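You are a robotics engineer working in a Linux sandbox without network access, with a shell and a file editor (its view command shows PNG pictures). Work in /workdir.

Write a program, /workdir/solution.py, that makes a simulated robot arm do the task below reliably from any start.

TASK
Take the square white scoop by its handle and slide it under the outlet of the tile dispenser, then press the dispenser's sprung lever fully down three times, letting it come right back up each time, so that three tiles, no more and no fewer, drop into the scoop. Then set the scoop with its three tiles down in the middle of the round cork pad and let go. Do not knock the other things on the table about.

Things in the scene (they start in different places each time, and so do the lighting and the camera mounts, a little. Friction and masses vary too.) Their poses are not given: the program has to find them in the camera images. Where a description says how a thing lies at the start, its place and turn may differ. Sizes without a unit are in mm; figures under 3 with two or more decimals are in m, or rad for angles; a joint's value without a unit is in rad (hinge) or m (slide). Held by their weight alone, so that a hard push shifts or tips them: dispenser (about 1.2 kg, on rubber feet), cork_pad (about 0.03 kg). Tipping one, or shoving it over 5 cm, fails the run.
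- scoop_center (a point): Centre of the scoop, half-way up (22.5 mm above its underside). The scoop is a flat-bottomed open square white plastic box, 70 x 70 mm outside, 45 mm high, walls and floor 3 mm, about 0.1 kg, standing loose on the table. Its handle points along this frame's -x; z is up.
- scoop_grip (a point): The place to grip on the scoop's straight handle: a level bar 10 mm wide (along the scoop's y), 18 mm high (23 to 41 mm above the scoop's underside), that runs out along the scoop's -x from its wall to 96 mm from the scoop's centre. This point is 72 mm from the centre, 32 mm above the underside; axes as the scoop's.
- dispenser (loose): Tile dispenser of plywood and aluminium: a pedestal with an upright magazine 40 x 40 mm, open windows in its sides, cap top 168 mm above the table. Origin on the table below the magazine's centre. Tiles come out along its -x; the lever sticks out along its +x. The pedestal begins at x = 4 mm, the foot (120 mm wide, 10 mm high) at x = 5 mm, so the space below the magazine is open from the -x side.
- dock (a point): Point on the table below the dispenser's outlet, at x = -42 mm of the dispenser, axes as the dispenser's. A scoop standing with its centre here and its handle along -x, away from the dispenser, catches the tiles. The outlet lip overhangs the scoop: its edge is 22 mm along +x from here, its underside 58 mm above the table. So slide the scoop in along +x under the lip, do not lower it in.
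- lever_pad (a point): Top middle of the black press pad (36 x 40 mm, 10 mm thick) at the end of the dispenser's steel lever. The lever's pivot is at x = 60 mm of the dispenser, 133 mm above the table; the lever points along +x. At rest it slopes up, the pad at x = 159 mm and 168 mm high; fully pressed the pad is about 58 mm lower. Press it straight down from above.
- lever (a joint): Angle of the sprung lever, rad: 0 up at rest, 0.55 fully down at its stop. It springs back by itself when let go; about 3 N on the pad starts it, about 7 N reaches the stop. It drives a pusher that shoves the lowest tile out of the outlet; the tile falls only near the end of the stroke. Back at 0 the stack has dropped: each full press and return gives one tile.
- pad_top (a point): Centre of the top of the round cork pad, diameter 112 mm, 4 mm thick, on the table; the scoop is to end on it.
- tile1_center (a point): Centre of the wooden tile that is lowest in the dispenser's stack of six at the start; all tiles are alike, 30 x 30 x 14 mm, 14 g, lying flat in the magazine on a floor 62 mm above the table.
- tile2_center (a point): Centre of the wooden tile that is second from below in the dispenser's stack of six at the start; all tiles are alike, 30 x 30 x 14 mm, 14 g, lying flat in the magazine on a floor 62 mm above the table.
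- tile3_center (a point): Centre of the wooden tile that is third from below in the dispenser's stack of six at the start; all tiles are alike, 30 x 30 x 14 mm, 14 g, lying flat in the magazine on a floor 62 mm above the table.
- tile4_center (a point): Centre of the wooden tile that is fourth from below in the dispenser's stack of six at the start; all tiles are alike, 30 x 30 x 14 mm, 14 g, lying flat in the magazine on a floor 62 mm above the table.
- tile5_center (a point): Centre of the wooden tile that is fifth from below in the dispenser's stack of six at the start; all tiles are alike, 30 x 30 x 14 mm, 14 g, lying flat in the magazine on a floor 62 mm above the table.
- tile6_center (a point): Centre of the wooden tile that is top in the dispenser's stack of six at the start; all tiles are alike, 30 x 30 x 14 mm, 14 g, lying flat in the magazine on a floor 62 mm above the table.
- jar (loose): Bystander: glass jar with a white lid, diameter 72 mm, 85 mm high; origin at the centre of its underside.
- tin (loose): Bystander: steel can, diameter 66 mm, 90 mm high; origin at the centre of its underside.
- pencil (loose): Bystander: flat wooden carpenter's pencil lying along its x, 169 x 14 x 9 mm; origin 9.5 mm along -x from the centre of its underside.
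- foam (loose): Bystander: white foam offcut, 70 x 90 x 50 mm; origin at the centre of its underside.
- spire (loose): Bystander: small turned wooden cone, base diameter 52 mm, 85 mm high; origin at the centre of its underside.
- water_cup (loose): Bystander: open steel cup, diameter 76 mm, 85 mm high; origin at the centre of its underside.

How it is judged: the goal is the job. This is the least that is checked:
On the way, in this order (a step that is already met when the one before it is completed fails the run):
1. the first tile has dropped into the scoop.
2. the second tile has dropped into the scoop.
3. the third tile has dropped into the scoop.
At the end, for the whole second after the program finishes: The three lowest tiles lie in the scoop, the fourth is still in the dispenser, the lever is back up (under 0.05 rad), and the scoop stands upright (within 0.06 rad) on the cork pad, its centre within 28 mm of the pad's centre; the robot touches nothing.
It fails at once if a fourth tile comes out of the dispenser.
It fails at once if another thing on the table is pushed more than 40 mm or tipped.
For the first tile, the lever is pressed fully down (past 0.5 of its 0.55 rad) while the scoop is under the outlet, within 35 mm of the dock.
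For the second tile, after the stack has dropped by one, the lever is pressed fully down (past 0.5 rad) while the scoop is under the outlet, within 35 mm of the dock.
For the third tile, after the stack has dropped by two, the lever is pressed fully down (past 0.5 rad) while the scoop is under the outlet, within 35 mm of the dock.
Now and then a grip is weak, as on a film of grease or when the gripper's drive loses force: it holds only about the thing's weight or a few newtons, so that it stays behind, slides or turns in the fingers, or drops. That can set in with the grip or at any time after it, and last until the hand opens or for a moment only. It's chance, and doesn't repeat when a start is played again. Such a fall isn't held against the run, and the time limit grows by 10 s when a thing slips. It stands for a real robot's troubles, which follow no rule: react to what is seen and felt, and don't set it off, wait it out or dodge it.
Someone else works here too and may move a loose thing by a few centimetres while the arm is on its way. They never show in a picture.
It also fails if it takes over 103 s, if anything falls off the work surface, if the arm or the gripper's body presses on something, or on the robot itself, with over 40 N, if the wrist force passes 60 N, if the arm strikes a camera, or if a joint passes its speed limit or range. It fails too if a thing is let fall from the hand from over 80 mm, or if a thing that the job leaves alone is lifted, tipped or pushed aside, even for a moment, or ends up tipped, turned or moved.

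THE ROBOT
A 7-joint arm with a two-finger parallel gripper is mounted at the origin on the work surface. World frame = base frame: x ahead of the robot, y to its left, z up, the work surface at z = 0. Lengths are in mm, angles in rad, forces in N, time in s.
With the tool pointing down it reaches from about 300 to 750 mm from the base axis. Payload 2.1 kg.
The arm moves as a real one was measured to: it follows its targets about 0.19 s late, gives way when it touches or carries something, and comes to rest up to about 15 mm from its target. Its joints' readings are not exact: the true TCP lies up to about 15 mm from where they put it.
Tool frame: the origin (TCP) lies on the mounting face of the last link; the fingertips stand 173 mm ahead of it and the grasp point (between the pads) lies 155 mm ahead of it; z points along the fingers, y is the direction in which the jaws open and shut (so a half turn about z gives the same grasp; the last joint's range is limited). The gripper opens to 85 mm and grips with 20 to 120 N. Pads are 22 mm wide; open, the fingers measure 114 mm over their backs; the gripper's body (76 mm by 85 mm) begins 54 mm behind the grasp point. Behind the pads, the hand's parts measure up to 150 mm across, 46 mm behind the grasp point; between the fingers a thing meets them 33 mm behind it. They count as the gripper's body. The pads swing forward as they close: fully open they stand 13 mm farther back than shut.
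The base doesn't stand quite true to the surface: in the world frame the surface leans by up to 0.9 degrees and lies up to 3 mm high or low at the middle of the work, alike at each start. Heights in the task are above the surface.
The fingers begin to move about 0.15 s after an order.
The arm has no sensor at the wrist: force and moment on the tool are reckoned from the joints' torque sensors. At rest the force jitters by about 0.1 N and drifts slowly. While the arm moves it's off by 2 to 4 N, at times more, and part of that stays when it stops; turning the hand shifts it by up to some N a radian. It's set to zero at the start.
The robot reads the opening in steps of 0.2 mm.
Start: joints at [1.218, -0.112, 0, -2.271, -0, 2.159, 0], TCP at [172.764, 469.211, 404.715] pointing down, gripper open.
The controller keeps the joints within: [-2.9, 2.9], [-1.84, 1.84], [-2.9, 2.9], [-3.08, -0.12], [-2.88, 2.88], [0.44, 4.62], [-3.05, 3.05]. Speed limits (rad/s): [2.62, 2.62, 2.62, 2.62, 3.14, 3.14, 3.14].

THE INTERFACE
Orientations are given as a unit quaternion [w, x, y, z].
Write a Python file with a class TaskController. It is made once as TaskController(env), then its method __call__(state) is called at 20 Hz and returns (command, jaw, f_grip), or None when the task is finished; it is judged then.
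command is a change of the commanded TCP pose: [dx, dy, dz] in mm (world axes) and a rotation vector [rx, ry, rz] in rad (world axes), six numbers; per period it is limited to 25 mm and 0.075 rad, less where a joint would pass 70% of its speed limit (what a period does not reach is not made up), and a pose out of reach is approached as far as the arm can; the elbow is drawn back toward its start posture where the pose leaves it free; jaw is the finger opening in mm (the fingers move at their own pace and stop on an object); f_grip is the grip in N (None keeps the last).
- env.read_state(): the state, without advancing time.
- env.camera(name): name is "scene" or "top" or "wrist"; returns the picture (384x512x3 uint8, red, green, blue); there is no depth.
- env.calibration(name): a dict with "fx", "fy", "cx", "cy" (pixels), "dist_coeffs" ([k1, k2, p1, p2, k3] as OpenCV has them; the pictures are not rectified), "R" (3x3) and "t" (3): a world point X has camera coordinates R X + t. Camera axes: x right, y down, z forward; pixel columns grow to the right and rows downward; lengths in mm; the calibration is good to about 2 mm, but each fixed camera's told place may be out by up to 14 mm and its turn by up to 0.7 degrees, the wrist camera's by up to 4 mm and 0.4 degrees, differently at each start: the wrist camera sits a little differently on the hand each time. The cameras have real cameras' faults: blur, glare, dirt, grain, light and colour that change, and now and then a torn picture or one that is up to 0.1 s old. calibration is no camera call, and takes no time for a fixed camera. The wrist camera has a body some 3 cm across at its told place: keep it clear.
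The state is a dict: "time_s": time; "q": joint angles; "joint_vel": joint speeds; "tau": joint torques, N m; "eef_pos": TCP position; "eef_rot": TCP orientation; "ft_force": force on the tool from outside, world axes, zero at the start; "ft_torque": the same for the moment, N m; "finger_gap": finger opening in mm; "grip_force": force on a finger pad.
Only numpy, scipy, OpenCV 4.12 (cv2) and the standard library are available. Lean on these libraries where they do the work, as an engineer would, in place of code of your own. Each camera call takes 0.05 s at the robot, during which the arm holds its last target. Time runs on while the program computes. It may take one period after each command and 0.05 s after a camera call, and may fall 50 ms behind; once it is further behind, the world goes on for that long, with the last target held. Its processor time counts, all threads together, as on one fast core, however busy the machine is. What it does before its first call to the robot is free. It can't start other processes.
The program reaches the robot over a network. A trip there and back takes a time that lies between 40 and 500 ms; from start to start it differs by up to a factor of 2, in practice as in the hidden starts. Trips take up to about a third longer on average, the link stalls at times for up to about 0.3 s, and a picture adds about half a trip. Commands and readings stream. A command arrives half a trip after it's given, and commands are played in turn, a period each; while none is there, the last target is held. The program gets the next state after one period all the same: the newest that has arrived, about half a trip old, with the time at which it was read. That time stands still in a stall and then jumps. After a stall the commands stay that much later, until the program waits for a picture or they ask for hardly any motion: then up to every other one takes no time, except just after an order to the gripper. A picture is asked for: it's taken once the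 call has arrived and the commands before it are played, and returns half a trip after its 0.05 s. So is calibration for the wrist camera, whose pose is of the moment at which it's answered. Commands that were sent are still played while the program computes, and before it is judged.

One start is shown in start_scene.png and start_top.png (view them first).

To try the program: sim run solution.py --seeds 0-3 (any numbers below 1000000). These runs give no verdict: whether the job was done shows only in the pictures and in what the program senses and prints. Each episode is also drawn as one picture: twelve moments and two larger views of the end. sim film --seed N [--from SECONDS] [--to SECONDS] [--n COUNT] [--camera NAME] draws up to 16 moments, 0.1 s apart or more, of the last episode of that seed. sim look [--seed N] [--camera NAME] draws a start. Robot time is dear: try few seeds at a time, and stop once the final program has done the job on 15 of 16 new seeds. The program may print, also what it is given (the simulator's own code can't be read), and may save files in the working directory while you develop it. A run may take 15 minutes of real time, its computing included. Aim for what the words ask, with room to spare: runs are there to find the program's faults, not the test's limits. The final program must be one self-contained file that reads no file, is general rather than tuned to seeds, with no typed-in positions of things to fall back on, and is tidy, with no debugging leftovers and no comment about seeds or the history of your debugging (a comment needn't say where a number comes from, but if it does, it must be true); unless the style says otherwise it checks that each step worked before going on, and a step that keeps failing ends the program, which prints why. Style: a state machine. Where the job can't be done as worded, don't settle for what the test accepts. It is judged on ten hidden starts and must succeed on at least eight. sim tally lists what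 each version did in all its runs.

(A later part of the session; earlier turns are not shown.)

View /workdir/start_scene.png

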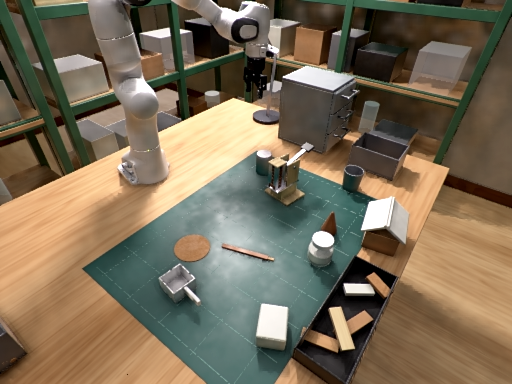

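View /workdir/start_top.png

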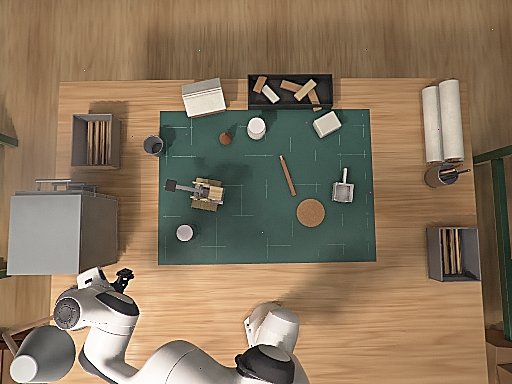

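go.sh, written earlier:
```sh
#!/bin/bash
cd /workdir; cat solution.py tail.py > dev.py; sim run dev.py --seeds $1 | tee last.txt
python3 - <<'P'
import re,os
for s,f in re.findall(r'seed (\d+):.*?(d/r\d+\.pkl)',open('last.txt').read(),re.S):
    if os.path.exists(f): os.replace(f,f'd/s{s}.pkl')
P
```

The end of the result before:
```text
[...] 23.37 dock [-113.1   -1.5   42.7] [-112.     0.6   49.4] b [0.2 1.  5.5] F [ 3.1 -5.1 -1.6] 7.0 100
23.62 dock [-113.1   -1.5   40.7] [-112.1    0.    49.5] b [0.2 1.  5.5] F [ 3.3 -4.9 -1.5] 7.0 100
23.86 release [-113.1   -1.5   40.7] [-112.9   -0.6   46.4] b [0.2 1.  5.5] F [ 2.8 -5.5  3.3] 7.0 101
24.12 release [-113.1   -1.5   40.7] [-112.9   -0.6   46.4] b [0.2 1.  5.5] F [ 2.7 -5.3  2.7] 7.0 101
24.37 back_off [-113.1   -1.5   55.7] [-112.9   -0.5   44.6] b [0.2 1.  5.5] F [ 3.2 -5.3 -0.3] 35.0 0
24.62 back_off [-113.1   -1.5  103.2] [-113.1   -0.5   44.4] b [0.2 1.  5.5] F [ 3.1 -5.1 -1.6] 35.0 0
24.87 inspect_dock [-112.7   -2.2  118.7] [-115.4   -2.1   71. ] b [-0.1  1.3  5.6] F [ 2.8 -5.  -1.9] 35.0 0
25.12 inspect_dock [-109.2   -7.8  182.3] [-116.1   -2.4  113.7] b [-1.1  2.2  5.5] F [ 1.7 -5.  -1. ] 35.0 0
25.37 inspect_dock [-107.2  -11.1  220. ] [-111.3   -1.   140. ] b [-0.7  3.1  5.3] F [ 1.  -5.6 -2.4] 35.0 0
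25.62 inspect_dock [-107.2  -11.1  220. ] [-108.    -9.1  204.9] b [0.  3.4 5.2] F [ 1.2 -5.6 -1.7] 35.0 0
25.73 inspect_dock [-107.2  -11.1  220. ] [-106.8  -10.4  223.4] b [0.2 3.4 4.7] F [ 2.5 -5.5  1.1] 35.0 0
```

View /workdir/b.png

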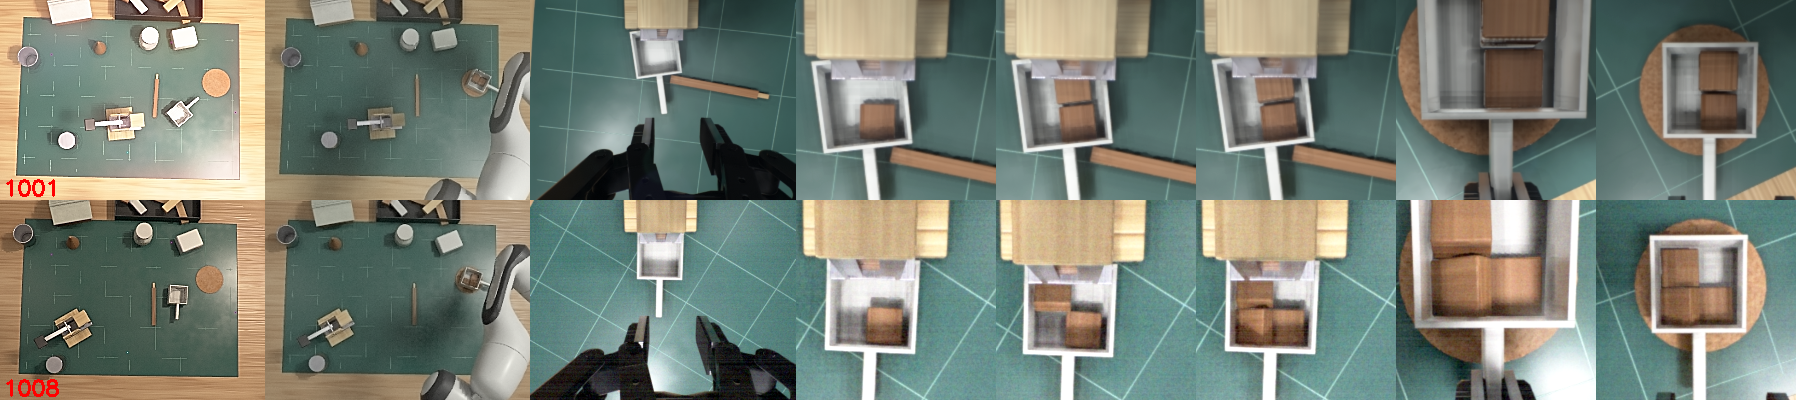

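```bash
cd /workdir; python3 - <<'E'
from ed import *
between("        # Joint friction stops","        target = pose(*lead)",'''        # Joint friction stops the hand short, and couples its rising with its reaching out.
        outward, up = np.r_[self.goal[:2], 0] / norm(self.goal[:2]), np.array([0, 0, 1])
        lead = self.lead * (0.6, 0.6, 1) - (self.lead @ up) * outward - (self.lead @ outward) * up
''')
rep("= 22, 4, 115","= 24, 4, 115")
rep('''        """Press the lever down, ever more slowly, until its stop is felt, and let it come back."""''','''        """Press the lever down until its stop is felt, and let it come back.

        The end of the stroke is slow: a tile pushed out gently tends to land flat.
        """''')
save()
E
cp solution.py keep.py; sed -i 's/1.6 \* (left - 10)/1.6 * (left - 6)/' solution.py; ./go.sh 1001,1008,2; cp keep.py solution.py; python3 sm.py 1001 1008 2; python3 tr.py 1008 15 20 5;python3 show.py 1008 58 99 | tail -12
```

View /workdir/b.png

```text
seed 1001: ran (76.08 s, 1.26 s of it while the program computed)
  peaks (forces smoothed over 0.04 s; joint_speed as a share of its limit): {'wrist_N': 12.36, 'joint_speed': 0.54}; upsets: ['scoop was moved 31 mm at 11.4 s']
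  printed:
    d/r219021309.pkl
     18.2 s    the grip on the scoop gave way
     41.6 s    tile 1: stop felt True, new wood seen True
     50.2 s    tile 2: stop felt True, new wood seen True
     59.4 s    tile 3: stop felt True, new wood seen False
     74.6 s  done: the scoop stands on the pad with 3 tiles
seed 1008: ran (71.75 s, 1.37 s of it while the program computed)
  peaks (forces smoothed over 0.04 s; joint_speed as a share of its limit): {'wrist_N': 11.3, 'joint_speed': 0.47}; upsets: ['scoop was moved 19 mm at 6.4 s']
  printed:
    d/r219021231.pkl
     36.4 s    tile 1: stop felt True, new wood seen True
     45.1 s    tile 2: stop felt True, new wood seen True
     54.7 s    tile 3: stop felt True, new wood seen True
     70.3 s  done: the scoop stands on the pad with 3 tiles
seed 2: ran (73.68 s, 1.14 s of it while the program computed)
  peaks (forces smoothed over 0.04 s; joint_speed as a share of its limit): {'wrist_N': 11.66, 'joint_speed': 0.43}; upsets: ['scoop was moved 19 mm at 9.1 s']
  printed:
    d/r219022295.pkl
     34.4 s    tile 1: stop felt True, new wood seen True
     43.2 s    tile 2: stop felt True, new wood seen True
     53.5 s    tile 3: stop felt True, new wood seen False
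     58.5 s    the grip on the scoop gave way
     72.2 s  done: the scoop stands on the pad with 3 tiles
seed 2 drawn, picture: /workdir/pics/film_39_2.png
seed 1001 drawn, picture: /workdir/pics/film_39_1001.png
seed 1008 drawn, picture: /workdir/pics/film_39_1008.png
3 run
1001 {'inspect_dock:DIS': (0.35, 34)} q4 -2.6 -0.92 q7 1.54 off 2.6
1008 {'grasp:SCO': (0.84, 92)} q4 -2.87 -1.44 q7 2.77 off 2.3
2 {} q4 -2.85 -2.06 q7 2.59 off 1.0
15.51 carry [-337.4  154.9   71.9] [-338.   144.4   74.3] b [-2.8 -1.6  5.6] F [-3.6 -2.5 -0.3] 6.8 99
15.77 carry [-323.   193.2   71.5] [-338.2  146.6   73.7] b [-2.5 -2.9  4.7] F [-2.7 -1.  -0.2] 6.8 99
16.02 carry [-306.7  234.1   71.5] [-334.9  172.    68.4] b [-2.5 -2.3  5.2] F [-2.1 -3.9 -0.8] 6.8 99
16.27 carry [-290.   271.4   71.4] [-323.5  215.6   66. ] b [-2.9  0.5  7.4] F [-2.4 -4.2 -1.2] 6.8 99
16.52 carry [-272.5  300.6   71.4] [-304.8  254.2   67.4] b [-3.2  3.6  9.6] F [-1.9 -3.  -1.8] 6.8 99
16.76 carry [-254.9  311.2   71.3] [-284.4  286.9   70.6] b [-3.3  5.3 10.6] F [-2.8 -3.  -1.4] 6.8 99
17.02 carry [-239.9  296.5   71.3] [-261.8  306.7   74.8] b [-3.1  4.9  9.8] F [-2.  -4.9  0.4] 6.8 99
17.26 carry [-228.1  264.9   71.3] [-243.9  304.7   77.4] b [-3.1  2.8  7.4] F [-0.8 -5.7 -0.2] 6.8 99
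17.52 carry [-218.1  226.1   71.2] [-226.1  282.2   76.4] b [-2.5 -0.   5. ] F [-1.3 -6.2  0.1] 6.8 99
17.77 carry [-208.7  183.9   71.2] [-214.8  248.4   77.8] b [-0.3 -3.2  2.3] F [ 0.4 -5.4 -2.1] 6.8 99
18.02 carry [-199.4  139.8   71.2] [-208.3  208.8   76.7] b [ 1.8 -5.5 -0.5] F [ 0.2 -6.  -0.1] 6.8 99
18.27 carry [-189.2   94.7   71.1] [-202.6  165.9   74. ] b [ 3.1 -6.6 -2.3] F [ 1.9 -5.9  0. ] 6.8 99
18.52 carry [-176.9   49.    71.1] [-195.5  121.3   71. ] b [ 3.5 -6.7 -2.7] F [ 0.5 -6.  -1.2] 6.8 99
18.76 carry [-157.7    9.6   71. ] [-186.    77.4   69.1] b [ 3.4 -6.3 -2.1] F [ 1.7 -6.  -2.6] 6.8 99
19.02 carry [-146.5   -1.3   71. ] [-170.8   31.4   68.4] b [ 3.3 -5.9 -1. ] F [ 3.2 -5.8 -1.9] 6.8 99
19.27 carry [-146.5   -1.3   71. ] [-151.9    2.3   67. ] b [ 3.3 -5.6  0.5] F [ 2.7 -3.9 -1.3] 6.8 99
19.51 dock [-145.9   -1.3   70.6] [-147.4   -1.7   66.9] b [ 3.1 -5.6  2.4] F [ 2.  -4.9 -1.5] 6.8 99
0.1 survey | 0.1 find_dispenser | 4.8 choose_way_in | 4.8 find_pad | 8.2 find_scoop | 10.4 grasp | 14.0 lift | 15.3 carry | 19.5 dock | 24.6 release | 25.1 back_off | 25.6 inspect_dock | 27.4 sight_lever | 29.5 press | 34.2 inspect_dock | 36.4   tile 1: stop felt True, new wood seen True | 36.4 sight_lever | 38.4 press | 43.1 inspect_dock | 45.1   tile 2: stop felt True, new wood seen True | 45.1 sight_lever | 46.9 press | 51.6 sight_lever | 52.9 inspect_dock | 54.7   tile 3: stop felt True, new wood seen True | 54.7 grasp | 58.7 lift | 60.4 carry | 65.8 place | 67.7 release | 68.2 back_off | 68.8 inspect_pad | 70.3 done: the scoop stands on the pad with 3 tiles
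60.4 lift SCOOP [467.9 117.6  29.8] [ 2.123 -0.    -0.006] 0.97 63 grip [-70.736  -1.007  41.353  -0.007  -0.      0.003]
64.1 carry SCOOP [ 475.  -250.    31.2] [1.325 0.002 0.016] 0.97 63 grip [-71.399  -1.723  40.91   -0.009  -0.009   0.001]
66.0 place SCOOP [ 607.6 -318.1   36.7] [ 1.1   -0.014 -0.   ] 0.98 64 grip [-70.855  -2.058  41.705  -0.006  -0.001   0.004]
66.0 place CORK_PAD [ 610.4 -321.1   18.6] [ 0.  0. -0.] 1.00 40
70.3 inspect_pad SCOOP [ 609.4 -317.8   23.7] [ 1.103 -0.    -0.   ] 0.97 128
70.3 inspect_pad CORK_PAD [ 611.3 -319.2   18.1] [ 0.  0. -0.] 1.00 85
```

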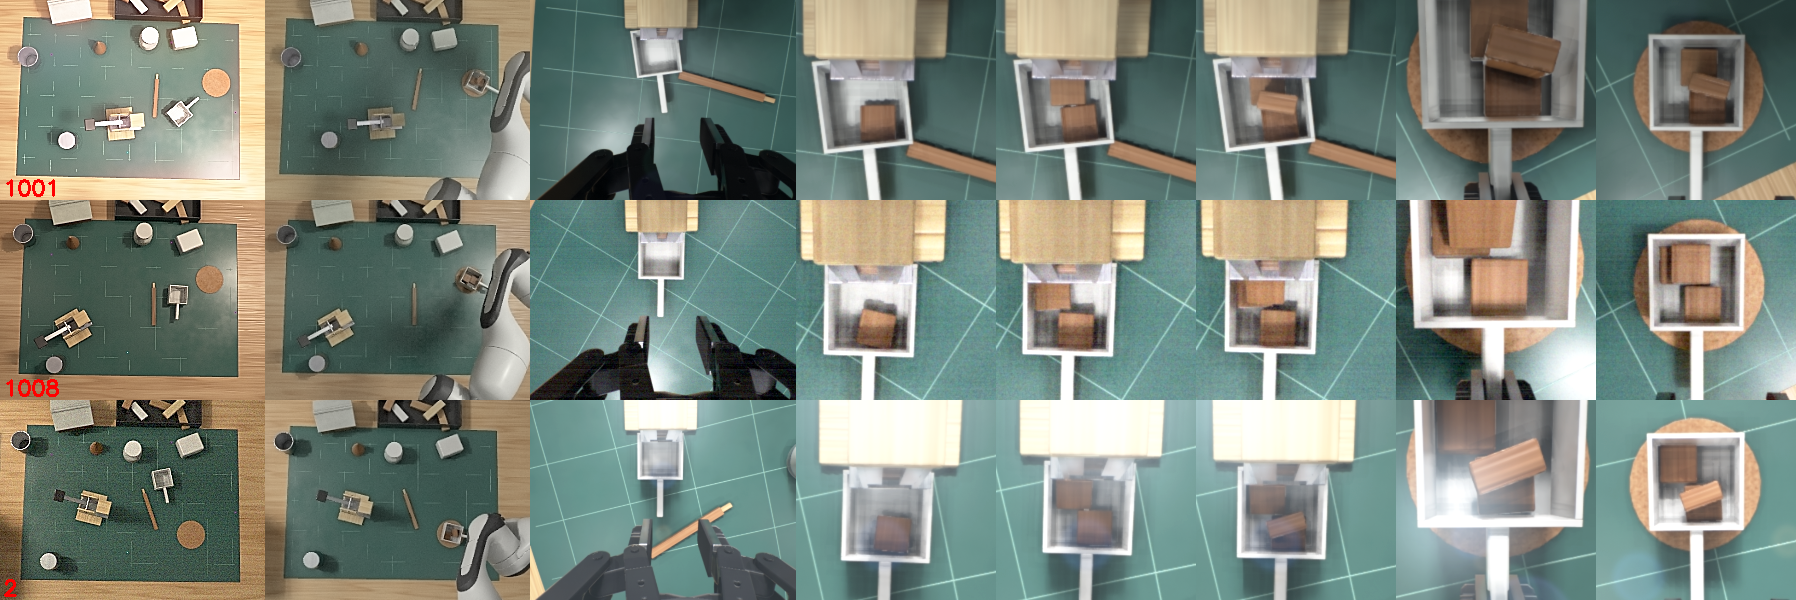

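```bash
cd /workdir; python3 - <<'E'
from ed import *
between("# Points, as complex numbers, that fill","\n# In the dispenser's frame",'''# Points, as complex numbers, around the walls of the scoop's box.
BOX_POINTS = np.outer((1, 1j, -1, -1j), 35 + 1j * np.arange(-35, 35, 5)).ravel()
''')
rep("    stations = docked - np.array([run + 11, run, run / 2, 0 * run]) * inward\n","    stations = docked - np.vstack([run + 11, np.linspace(run, 0, 8)]) * inward\n")
rep("np.stack([stations.real, stations.imag, np.tile(skew, (4, 1))], 1))","np.stack(np.broadcast_arrays(stations.real, stations.imag, skew), 1))")
rep("waiting, entry, _, end","waiting, entry, *_, end")
save()
from show import *
import time
D=pickle.load(open('d/s1001.pkl','rb')); p=D['views'][2]['fits'][0][3][0]; T=[l[4] for l in D['log'] if l[1]=='find_pad'][0]; t=time.process_time()
r,w=plan_docking(T,[(LID,pose())]*4,[(PENCIL,p)]); print(r,coords(w.docked),coords(w.entry),time.process_time()-t)
E
cp solution.py keep.py; sed -i 's/1.6 \* (left - 10)/1.6 * (left - 1)/' solution.py; ./go.sh 1001,1008,1003; cp keep.py solution.py; python3 sm.py 1001 1008 1003
```

View /workdir/b.png

```text
1.6423600806093628 [-38.     0.     0.     0.15   0.     0.  ] [-38.          73.85979707   0.           0.15         0.           0.        ] 0.06687420499999996
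seed 1001: ran (72.35 s, 1.45 s of it while the program computed)
  peaks (forces smoothed over 0.04 s; joint_speed as a share of its limit): {'wrist_N': 13.82, 'joint_speed': 0.54}; upsets: ['scoop was moved 31 mm at 12.2 s']
  printed:
    d/r219109542.pkl
     37.5 s    tile 1: stop felt True, new wood seen True
     45.9 s    tile 2: stop felt True, new wood seen True
     55.3 s    tile 3: stop felt True, new wood seen True
     70.9 s  done: the scoop stands on the pad with 3 tiles
seed 1008: ran (72.54 s, 1.38 s of it while the program computed)
  peaks (forces smoothed over 0.04 s; joint_speed as a share of its limit): {'wrist_N': 11.05, 'joint_speed': 0.46}; upsets: ['scoop was moved 19 mm at 6.6 s']
  printed:
    d/r219109569.pkl
     37.8 s    tile 1: stop felt True, new wood seen True
     45.9 s    tile 2: stop felt True, new wood seen True
     55.3 s    tile 3: stop felt True, new wood seen True
     71.1 s  done: the scoop stands on the pad with 3 tiles
seed 1003: ran (67.03 s, 1.14 s of it while the program computed)
  peaks (forces smoothed over 0.04 s; joint_speed as a share of its limit): {'wrist_N': 14.34, 'joint_speed': 0.44}; upsets: ['scoop was moved 34 mm at 6.3 s']
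  printed:
    d/r219109641.pkl
     33.4 s    tile 1: stop felt True, new wood seen True
     41.6 s    tile 2: stop felt True, new wood seen True
     51.2 s    tile 3: stop felt True, new wood seen True
     65.6 s  done: the scoop stands on the pad with 3 tiles
seed 1001 drawn, picture: /workdir/pics/film_42_1001.png
seed 1003 drawn, picture: /workdir/pics/film_42_1003.png
seed 1008 drawn, picture: /workdir/pics/film_42_1008.png
3 run
1001 {} q4 -2.67 -0.92 q7 1.55 off 1.4
1008 {} q4 -2.87 -1.35 q7 2.77 off 2.4
1003 {'find_scoop:FOA': (0.75, 41), 'sight_lever:DIS': (0.81, 108)} q4 -2.71 -1.39 q7 1.99 off 1.0
```

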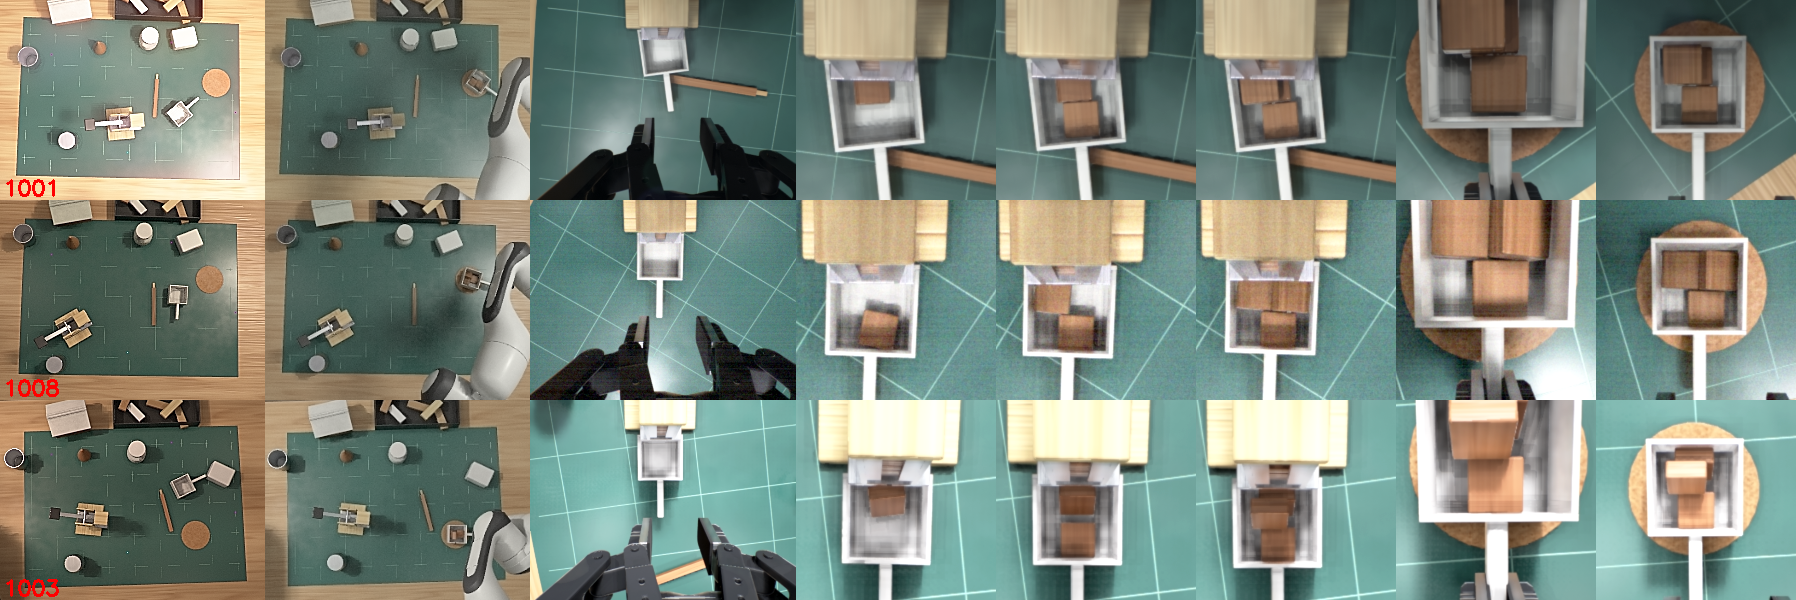

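```bash
cd /workdir; cp solution.py keep.py; sed -i 's/1.6 \* (left - 10)/1.6 * (left - 3.5)/' solution.py; cat >> solution.py <<'E'
_pt=perched_tile; _n=[]
def perched_tile(v,T):
    r=_pt(v,T); print('real perch',r); _n.append(1)
    return np.array([0,33.5,45]) if r is None and len(_n)==1 else r
E
./go.sh 1001,1003; cp keep.py solution.py; python3 show.py 1001 60 99 | tail -9; cp a.png c1.png; python3 show.py 1003 57 99| tail -9; python3 -c "
import cv2,numpy as np
cv2.imwrite('a.png',np.vstack([cv2.imread(f) for f in ('c1.png','a.png')]))"
```

View /workdir/a.png

```text
seed 1001: ran (76.76 s, 1.31 s of it while the program computed)
  peaks (forces smoothed over 0.04 s; joint_speed as a share of its limit): {'wrist_N': 16.33, 'joint_speed': 0.53}; upsets: ['scoop was moved 31 mm at 11.4 s']
  printed:
    d/r219290626.pkl
     36.6 s    tile 1: stop felt True, new wood seen True
     44.8 s    tile 2: stop felt True, new wood seen True
     54.6 s    tile 3: stop felt True, new wood seen True
    real perch None
     66.0 s    a tile rests on the scoop's rim
    real perch None
    real perch None
     75.3 s  done: the scoop stands on the pad with 3 tiles
seed 1003: ran (72.46 s, 0.96 s of it while the program computed)
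  peaks (forces smoothed over 0.04 s; joint_speed as a share of its limit): {'wrist_N': 13.38, 'joint_speed': 0.44}; upsets: ['scoop was moved 34 mm at 6.2 s']
  printed:
    d/r219290645.pkl
     33.3 s    tile 1: stop felt True, new wood seen True
     41.6 s    tile 2: stop felt True, new wood seen True
     51.1 s    tile 3: stop felt True, new wood seen True
    real perch None
     61.5 s    a tile rests on the scoop's rim
    real perch None
    real perch None
     71.0 s  done: the scoop stands on the pad with 3 tiles
seed 1001 drawn, picture: /workdir/pics/film_44_1001.png
seed 1003 drawn, picture: /workdir/pics/film_44_1003.png
2 run
0.1 survey | 0.1 find_dispenser | 5.5 choose_way_in | 7.9 find_pad | 10.2 find_scoop | 12.9 grasp | 16.7 lift | 18.0 carry | 20.3 dock | 25.4 release | 25.9 back_off | 26.4 inspect_dock | 27.9 sight_lever | 29.9 press | 34.0 inspect_dock | 36.6   tile 1: stop felt True, new wood seen True | 36.6 sight_lever | 38.5 press | 42.4 inspect_dock | 44.8   tile 2: stop felt True, new wood seen True | 44.8 sight_lever | 46.9 press | 50.9 sight_lever | 52.6 inspect_dock | 54.6   tile 3: stop felt True, new wood seen True | 54.6 grasp | 58.6 lift | 61.3 carry | 65.5 place | 66.0 settle_tiles | 66.0   a tile rests on the scoop's rim | 69.8 place | 72.9 release | 73.3 back_off | 73.9 inspect_pad | 75.3 done: the scoop stands on the pad with 3 tiles
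61.3 lift SCOOP [374.2 -66.5  30.4] [ 1.84   0.015 -0.02 ] 0.98 64 grip [-69.653   3.301  41.006  -0.009  -0.002   0.003]
64.0 carry SCOOP [ 508.4 -268.4   27.7] [ 1.326 -0.002  0.016] 1.00 65 grip [-69.346   1.636  41.618  -0.012  -0.007   0.001]
66.0 place SCOOP [ 605.5 -337.5   36.9] [ 1.084 -0.017 -0.005] 1.00 65 grip [-68.938   1.517  42.04   -0.01   -0.005   0.004]
70.1 place SCOOP [ 604.7 -340.9   40.8] [ 1.091 -0.019 -0.003] 1.00 65 grip [-68.731   3.172  41.591  -0.009   0.004   0.   ]
70.1 place CORK_PAD [ 603.  -344.8   14.2] [-0. -0.  0.] 1.00 39
75.3 inspect_pad SCOOP [ 603.  -345.7   18.3] [ 1.094 -0.001  0.   ] 0.97 128
75.3 inspect_pad CORK_PAD [ 602.5 -343.3   13.9] [-0. -0.  0.] 1.00 88
0.1 survey | 0.1 find_dispenser | 4.6 choose_way_in | 4.6 find_pad | 7.5 find_scoop | 9.6 grasp | 14.2 lift | 15.7 carry | 18.0 dock | 21.8 release | 22.2 back_off | 22.8 inspect_dock | 24.2 sight_lever | 26.0 press | 30.7 inspect_dock | 33.3   tile 1: stop felt True, new wood seen True | 33.3 sight_lever | 35.4 press | 39.5 inspect_dock | 41.6   tile 2: stop felt True, new wood seen True | 41.6 sight_lever | 43.5 press | 47.4 sight_lever | 49.2 inspect_dock | 51.1   tile 3: stop felt True, new wood seen True | 51.1 grasp | 55.0 lift | 56.8 carry | 61.2 place | 61.5 settle_tiles | 61.5   a tile rests on the scoop's rim | 65.8 place | 68.8 release | 69.2 back_off | 69.7 inspect_pad | 71.0 done: the scoop stands on the pad with 3 tiles
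59.7 carry SCOOP [ 324.7 -154.5   32.7] [ 1.578  0.003 -0.005] 1.00 66 grip [-74.203  -0.235  39.816  -0.007  -0.032   0.002]
61.5 place SCOOP [ 405.1 -249.9   27.9] [ 1.569 -0.008  0.007] 1.00 66 grip [-73.3     0.324  41.368  -0.008  -0.029  -0.001]
66.2 place SCOOP [ 407.9 -247.7   33.6] [ 1.562 -0.016 -0.004] 1.00 66 grip [-73.721   1.594  41.232  -0.009  -0.028   0.   ]
66.2 place CORK_PAD [ 408.3 -248.8    9.5] [ 0.  0. -0.] 1.00 40
71.0 inspect_pad SCOOP [ 407.6 -249.4   16.4] [1.554 0.    0.   ] 0.98 129
71.0 inspect_pad CORK_PAD [ 404.7 -249.1   10.1] [ 0.  0. -0.] 1.00 83
```

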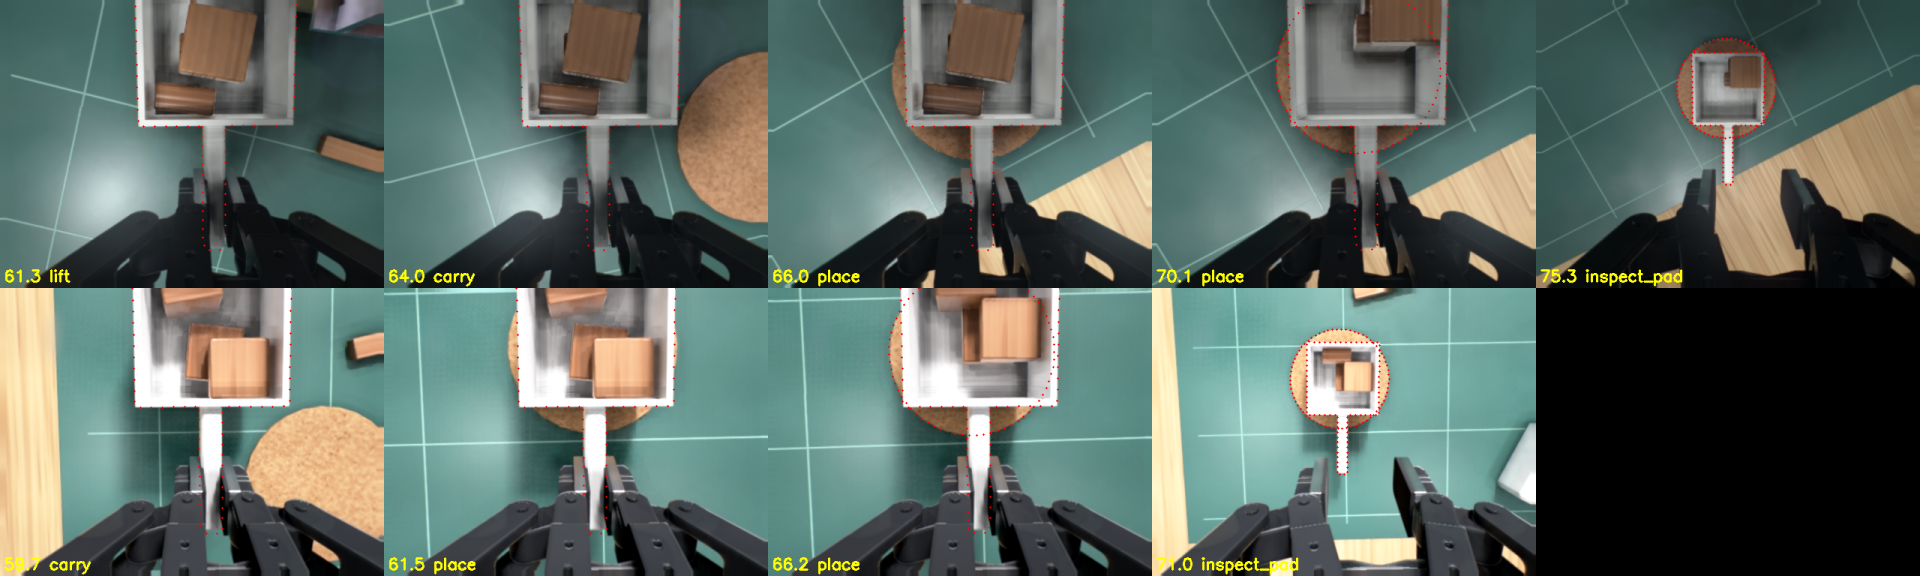

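```bash
cd /workdir; sed -i 's/1.6 \* (left - 10)/1.6 * (left - 12)/' solution.py; awk 'length>100{print FNR}' solution.py; tail -3 solution.py; md5sum solution.py; sim run solution.py --seeds 2001-2008 > f1.txt; grep -vE " s  [a-z_]+$|drawn|printed|True, new wood seen True" f1.txt; python3 fin.py $(seq 2001 2008)
```

View /workdir/b.png

```text
            self.setback("the scoop is off the middle of the pad, or a tile is on its rim")
            return self.grasp
        return None
277a62aa4a7c98bf2717a2fdc2ed6b13  solution.py
seed 2001: ran (72.33 s, 0.86 s of it while the program computed)
  peaks (forces smoothed over 0.04 s; joint_speed as a share of its limit): {'wrist_N': 11.0, 'joint_speed': 0.49}
     71.0 s  done: the scoop stands on the pad with 3 tiles
seed 2002: ran (71.18 s, 1.1 s of it while the program computed)
  peaks (forces smoothed over 0.04 s; joint_speed as a share of its limit): {'wrist_N': 10.26, 'joint_speed': 0.4}
     56.6 s    tile 3: stop felt True, new wood seen False
     69.8 s  done: the scoop stands on the pad with 3 tiles
seed 2003: ran (71.97 s, 1.18 s of it while the program computed)
  peaks (forces smoothed over 0.04 s; joint_speed as a share of its limit): {'wrist_N': 12.12, 'joint_speed': 0.32}
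     70.6 s  done: the scoop stands on the pad with 3 tiles
seed 2004: ran (67.52 s, 1.06 s of it while the program computed)
  peaks (forces smoothed over 0.04 s; joint_speed as a share of its limit): {'wrist_N': 11.91, 'joint_speed': 0.5}; upsets: ['scoop was moved 35 mm at 6.2 s']
     51.7 s    tile 3: stop felt True, new wood seen False
     66.2 s  done: the scoop stands on the pad with 3 tiles
seed 2005: ran (84.15 s, 1.13 s of it while the program computed)
  peaks (forces smoothed over 0.04 s; joint_speed as a share of its limit): {'wrist_N': 10.91, 'joint_speed': 0.32}; upsets: ['scoop was moved 27 mm at 7.4 s']
     13.5 s    the grip on the scoop gave way
     62.5 s    the grip on the scoop gave way
     69.1 s    the grip on the scoop gave way
     82.8 s  done: the scoop stands on the pad with 3 tiles
seed 2006: ran (71.53 s, 1.15 s of it while the program computed)
  peaks (forces smoothed over 0.04 s; joint_speed as a share of its limit): {'wrist_N': 11.85, 'joint_speed': 0.3}; upsets: ['scoop was moved 24 mm at 8.7 s']
     70.2 s  done: the scoop stands on the pad with 3 tiles
seed 2007: ran (77.13 s, 1.31 s of it while the program computed)
  peaks (forces smoothed over 0.04 s; joint_speed as a share of its limit): {'wrist_N': 10.99, 'joint_speed': 0.27}; upsets: ['scoop was moved 34 mm at 8.8 s']
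     60.4 s    the grip on the scoop gave way
     75.8 s  done: the scoop stands on the pad with 3 tiles
seed 2008: ran (71.97 s, 1.23 s of it while the program computed)
  peaks (forces smoothed over 0.04 s; joint_speed as a share of its limit): {'wrist_N': 9.3, 'joint_speed': 0.5}
     70.6 s  done: the scoop stands on the pad with 3 tiles
8 run
```

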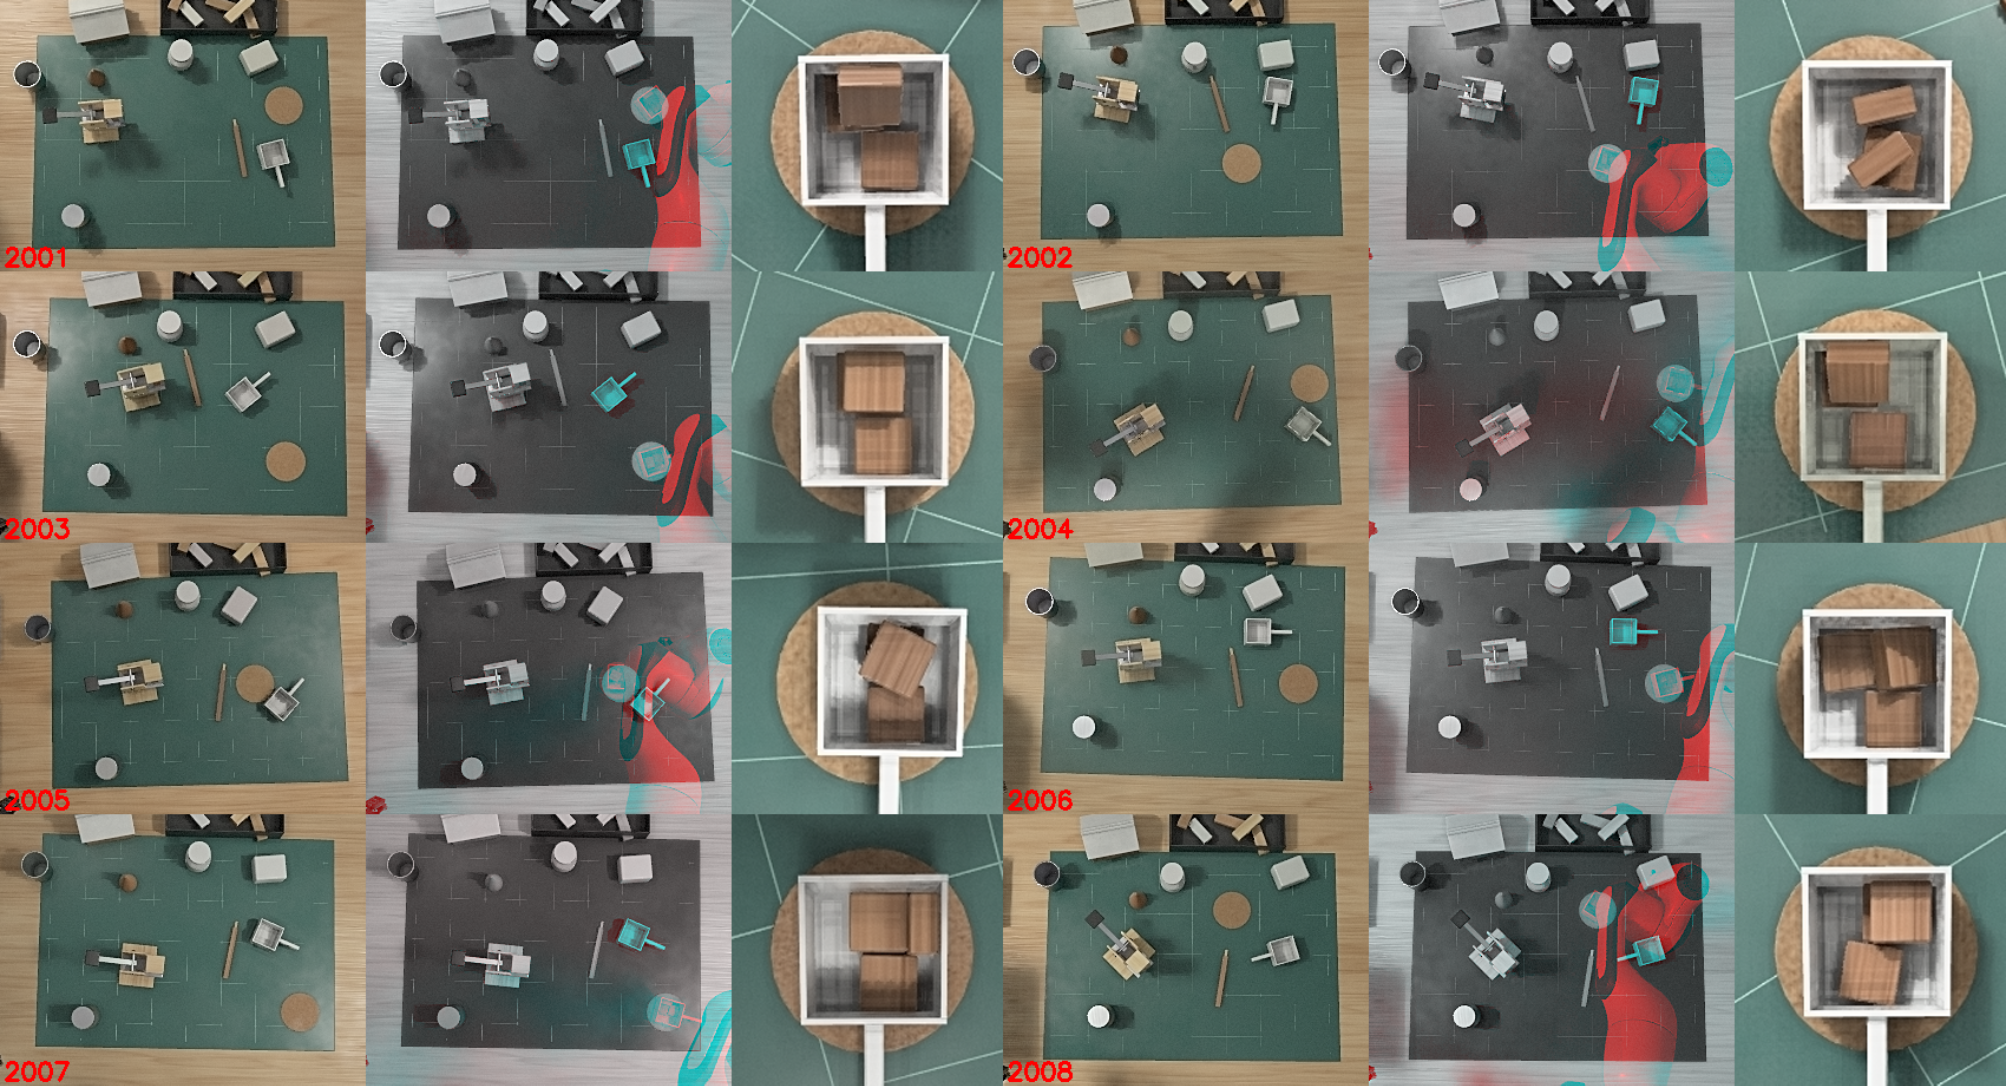

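```bash
cd /workdir; sim run solution.py --seeds 2009-2016 > f2.txt; grep -vE " s  [a-z_]+$|drawn|printed|True, new wood seen True" f2.txt; python3 fin.py $(seq 2009 2016); cat f1.txt f2.txt | grep -c "stop felt True"; md5sum solution.py; sim tally | tail -8
```

View /workdir/b.png

```text
seed 2009: ran (68.54 s, 1.35 s of it while the program computed)
  peaks (forces smoothed over 0.04 s; joint_speed as a share of its limit): {'wrist_N': 10.48, 'joint_speed': 0.46}; upsets: ['scoop was moved 31 mm at 6.8 s']
     67.2 s  done: the scoop stands on the pad with 3 tiles
seed 2010: ran (68.76 s, 1.03 s of it while the program computed)
  peaks (forces smoothed over 0.04 s; joint_speed as a share of its limit): {'wrist_N': 10.34, 'joint_speed': 0.47}
     53.9 s    tile 3: stop felt True, new wood seen False
     67.4 s  done: the scoop stands on the pad with 3 tiles
seed 2011: ran (75.74 s, 1.24 s of it while the program computed)
  peaks (forces smoothed over 0.04 s; joint_speed as a share of its limit): {'wrist_N': 9.86, 'joint_speed': 0.53}; upsets: ['scoop was moved 30 mm at 10.6 s']
     74.4 s  done: the scoop stands on the pad with 3 tiles
seed 2012: ran (72.15 s, 1.19 s of it while the program computed)
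  peaks (forces smoothed over 0.04 s; joint_speed as a share of its limit): {'wrist_N': 10.5, 'joint_speed': 0.43}
     70.8 s  done: the scoop stands on the pad with 3 tiles
seed 2013: ran (71.33 s, 0.87 s of it while the program computed)
  peaks (forces smoothed over 0.04 s; joint_speed as a share of its limit): {'wrist_N': 10.94, 'joint_speed': 0.47}; upsets: ['scoop was moved 24 mm at 8.1 s']
     54.8 s    tile 3: stop felt True, new wood seen False
     70.0 s  done: the scoop stands on the pad with 3 tiles
seed 2014: ran (66.53 s, 1.25 s of it while the program computed)
  peaks (forces smoothed over 0.04 s; joint_speed as a share of its limit): {'wrist_N': 12.35, 'joint_speed': 0.44}; upsets: ['scoop was moved 28 mm at 8.7 s']
     65.2 s  done: the scoop stands on the pad with 3 tiles
seed 2015: ran (6.0 s, 0.76 s of it while the program computed)
  peaks (forces smoothed over 0.04 s; joint_speed as a share of its limit): {'wrist_N': 1.13, 'joint_speed': 0.19}
      4.5 s  giving up: other things stand in every way to the outlet
seed 2016: ran (79.57 s, 1.18 s of it while the program computed)
  peaks (forces smoothed over 0.04 s; joint_speed as a share of its limit): {'wrist_N': 10.5, 'joint_speed': 0.52}; upsets: ['scoop was moved 34 mm at 9.7 s']
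     15.7 s    the grip on the scoop gave way
     78.2 s  done: the scoop stands on the pad with 3 tiles
8 run
45
277a62aa4a7c98bf2717a2fdc2ed6b13  solution.py
version 9, dev.py: 1 runs, on seeds 1001; peak wrist force 36 N, highest fall 0 mm, largest shift of a thing to be left alone 0 mm
version 10, dev.py: 1 runs, on seeds 1008; peak wrist force 10 N, highest fall 0 mm, largest shift of a thing to be left alone 0 mm
version 11, dev.py: 4 runs, on seeds 1,69,1001,1008; peak wrist force 15 N, highest fall 23 mm, largest shift of a thing to be left alone 42 mm
version 12, dev.py: 2 runs, on seeds 1001,1008; peak wrist force 12 N, highest fall 24 mm, largest shift of a thing to be left alone 42 mm
version 13, dev.py: 3 runs, on seeds 2,1001,1008; peak wrist force 12 N, highest fall 21 mm, largest shift of a thing to be left alone 42 mm
version 14, dev.py: 3 runs, on seeds 1001,1003,1008; peak wrist force 14 N, highest fall 25 mm, largest shift of a thing to be left alone 42 mm
version 15, dev.py: 2 runs, on seeds 1001,1003; peak wrist force 16 N, highest fall 24 mm, largest shift of a thing to be left alone 42 mm
version 16, solution.py as it stands: 16 runs, on seeds 2001-2016; peak wrist force 12 N, highest fall 24 mm, largest shift of a thing to be left alone 42 mm
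```

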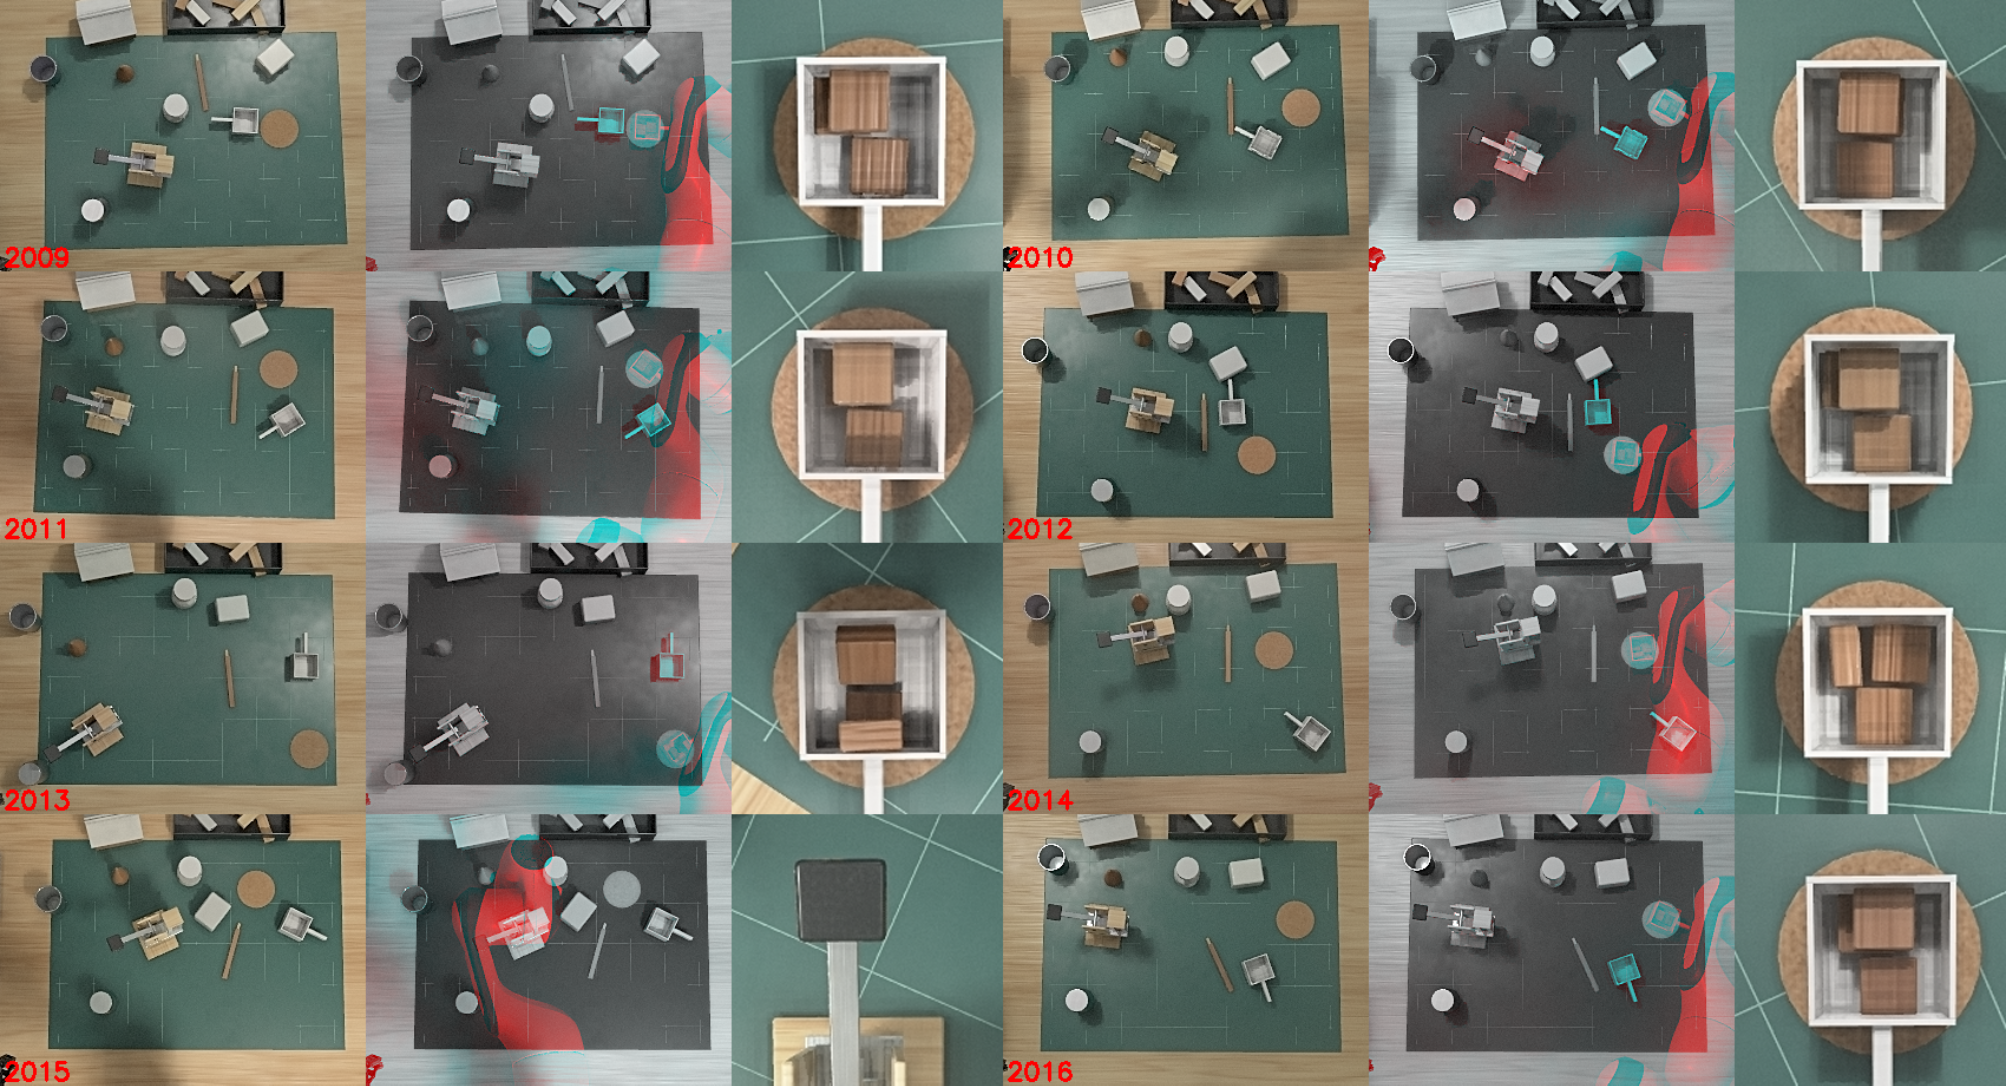

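```bash
cd /workdir; sim tally; grep -nE "print|open\(|seed|pickle" solution.py; mkdir -p dev && mv ba.py dev.py ed.py fin.py go.sh keep.py old.py p1.py p2.py probe.py show.py sm.py t?.py tail.py a.png b.png c?.png *.txt d looks dev/ 2>/dev/null; ls
```

```text
versions 1-4: 8 runs
version 5, dev.py: 4 runs, on seeds 9-10,21,23; peak wrist force 11 N, highest fall 23 mm, largest shift of a thing to be left alone 42 mm
version 6, dev.py: 4 runs, on seeds 46,49,82-83; peak wrist force 50 N, highest fall 18 mm, largest shift of a thing to be left alone 42 mm
version 7, dev.py: 4 runs, on seeds 20,69,74,82; peak wrist force 13 N, highest fall 23 mm, largest shift of a thing to be left alone 42 mm
version 8, solution.py: 8 runs, on seeds 1001-1008; peak wrist force 36 N, highest fall 25 mm, largest shift of a thing to be left alone 42 mm
version 9, dev.py: 1 runs, on seeds 1001; peak wrist force 36 N, highest fall 0 mm, largest shift of a thing to be left alone 0 mm
version 10, dev.py: 1 runs, on seeds 1008; peak wrist force 10 N, highest fall 0 mm, largest shift of a thing to be left alone 0 mm
version 11, dev.py: 4 runs, on seeds 1,69,1001,1008; peak wrist force 15 N, highest fall 23 mm, largest shift of a thing to be left alone 42 mm
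version 12, dev.py: 2 runs, on seeds 1001,1008; peak wrist force 12 N, highest fall 24 mm, largest shift of a thing to be left alone 42 mm
version 13, dev.py: 3 runs, on seeds 2,1001,1008; peak wrist force 12 N, highest fall 21 mm, largest shift of a thing to be left alone 42 mm
version 14, dev.py: 3 runs, on seeds 1001,1003,1008; peak wrist force 14 N, highest fall 25 mm, largest shift of a thing to be left alone 42 mm
version 15, dev.py: 2 runs, on seeds 1001,1003; peak wrist force 16 N, highest fall 24 mm, largest shift of a thing to be left alone 42 mm
version 16, solution.py as it stands: 16 runs, on seeds 2001-2016; peak wrist force 12 N, highest fall 24 mm, largest shift of a thing to be left alone 42 mm
741:        print(f"{self.arm.state['time_s']:5.1f} s  {text}")
dev
pics
solution.py
start_scene.png
start_top.png
```

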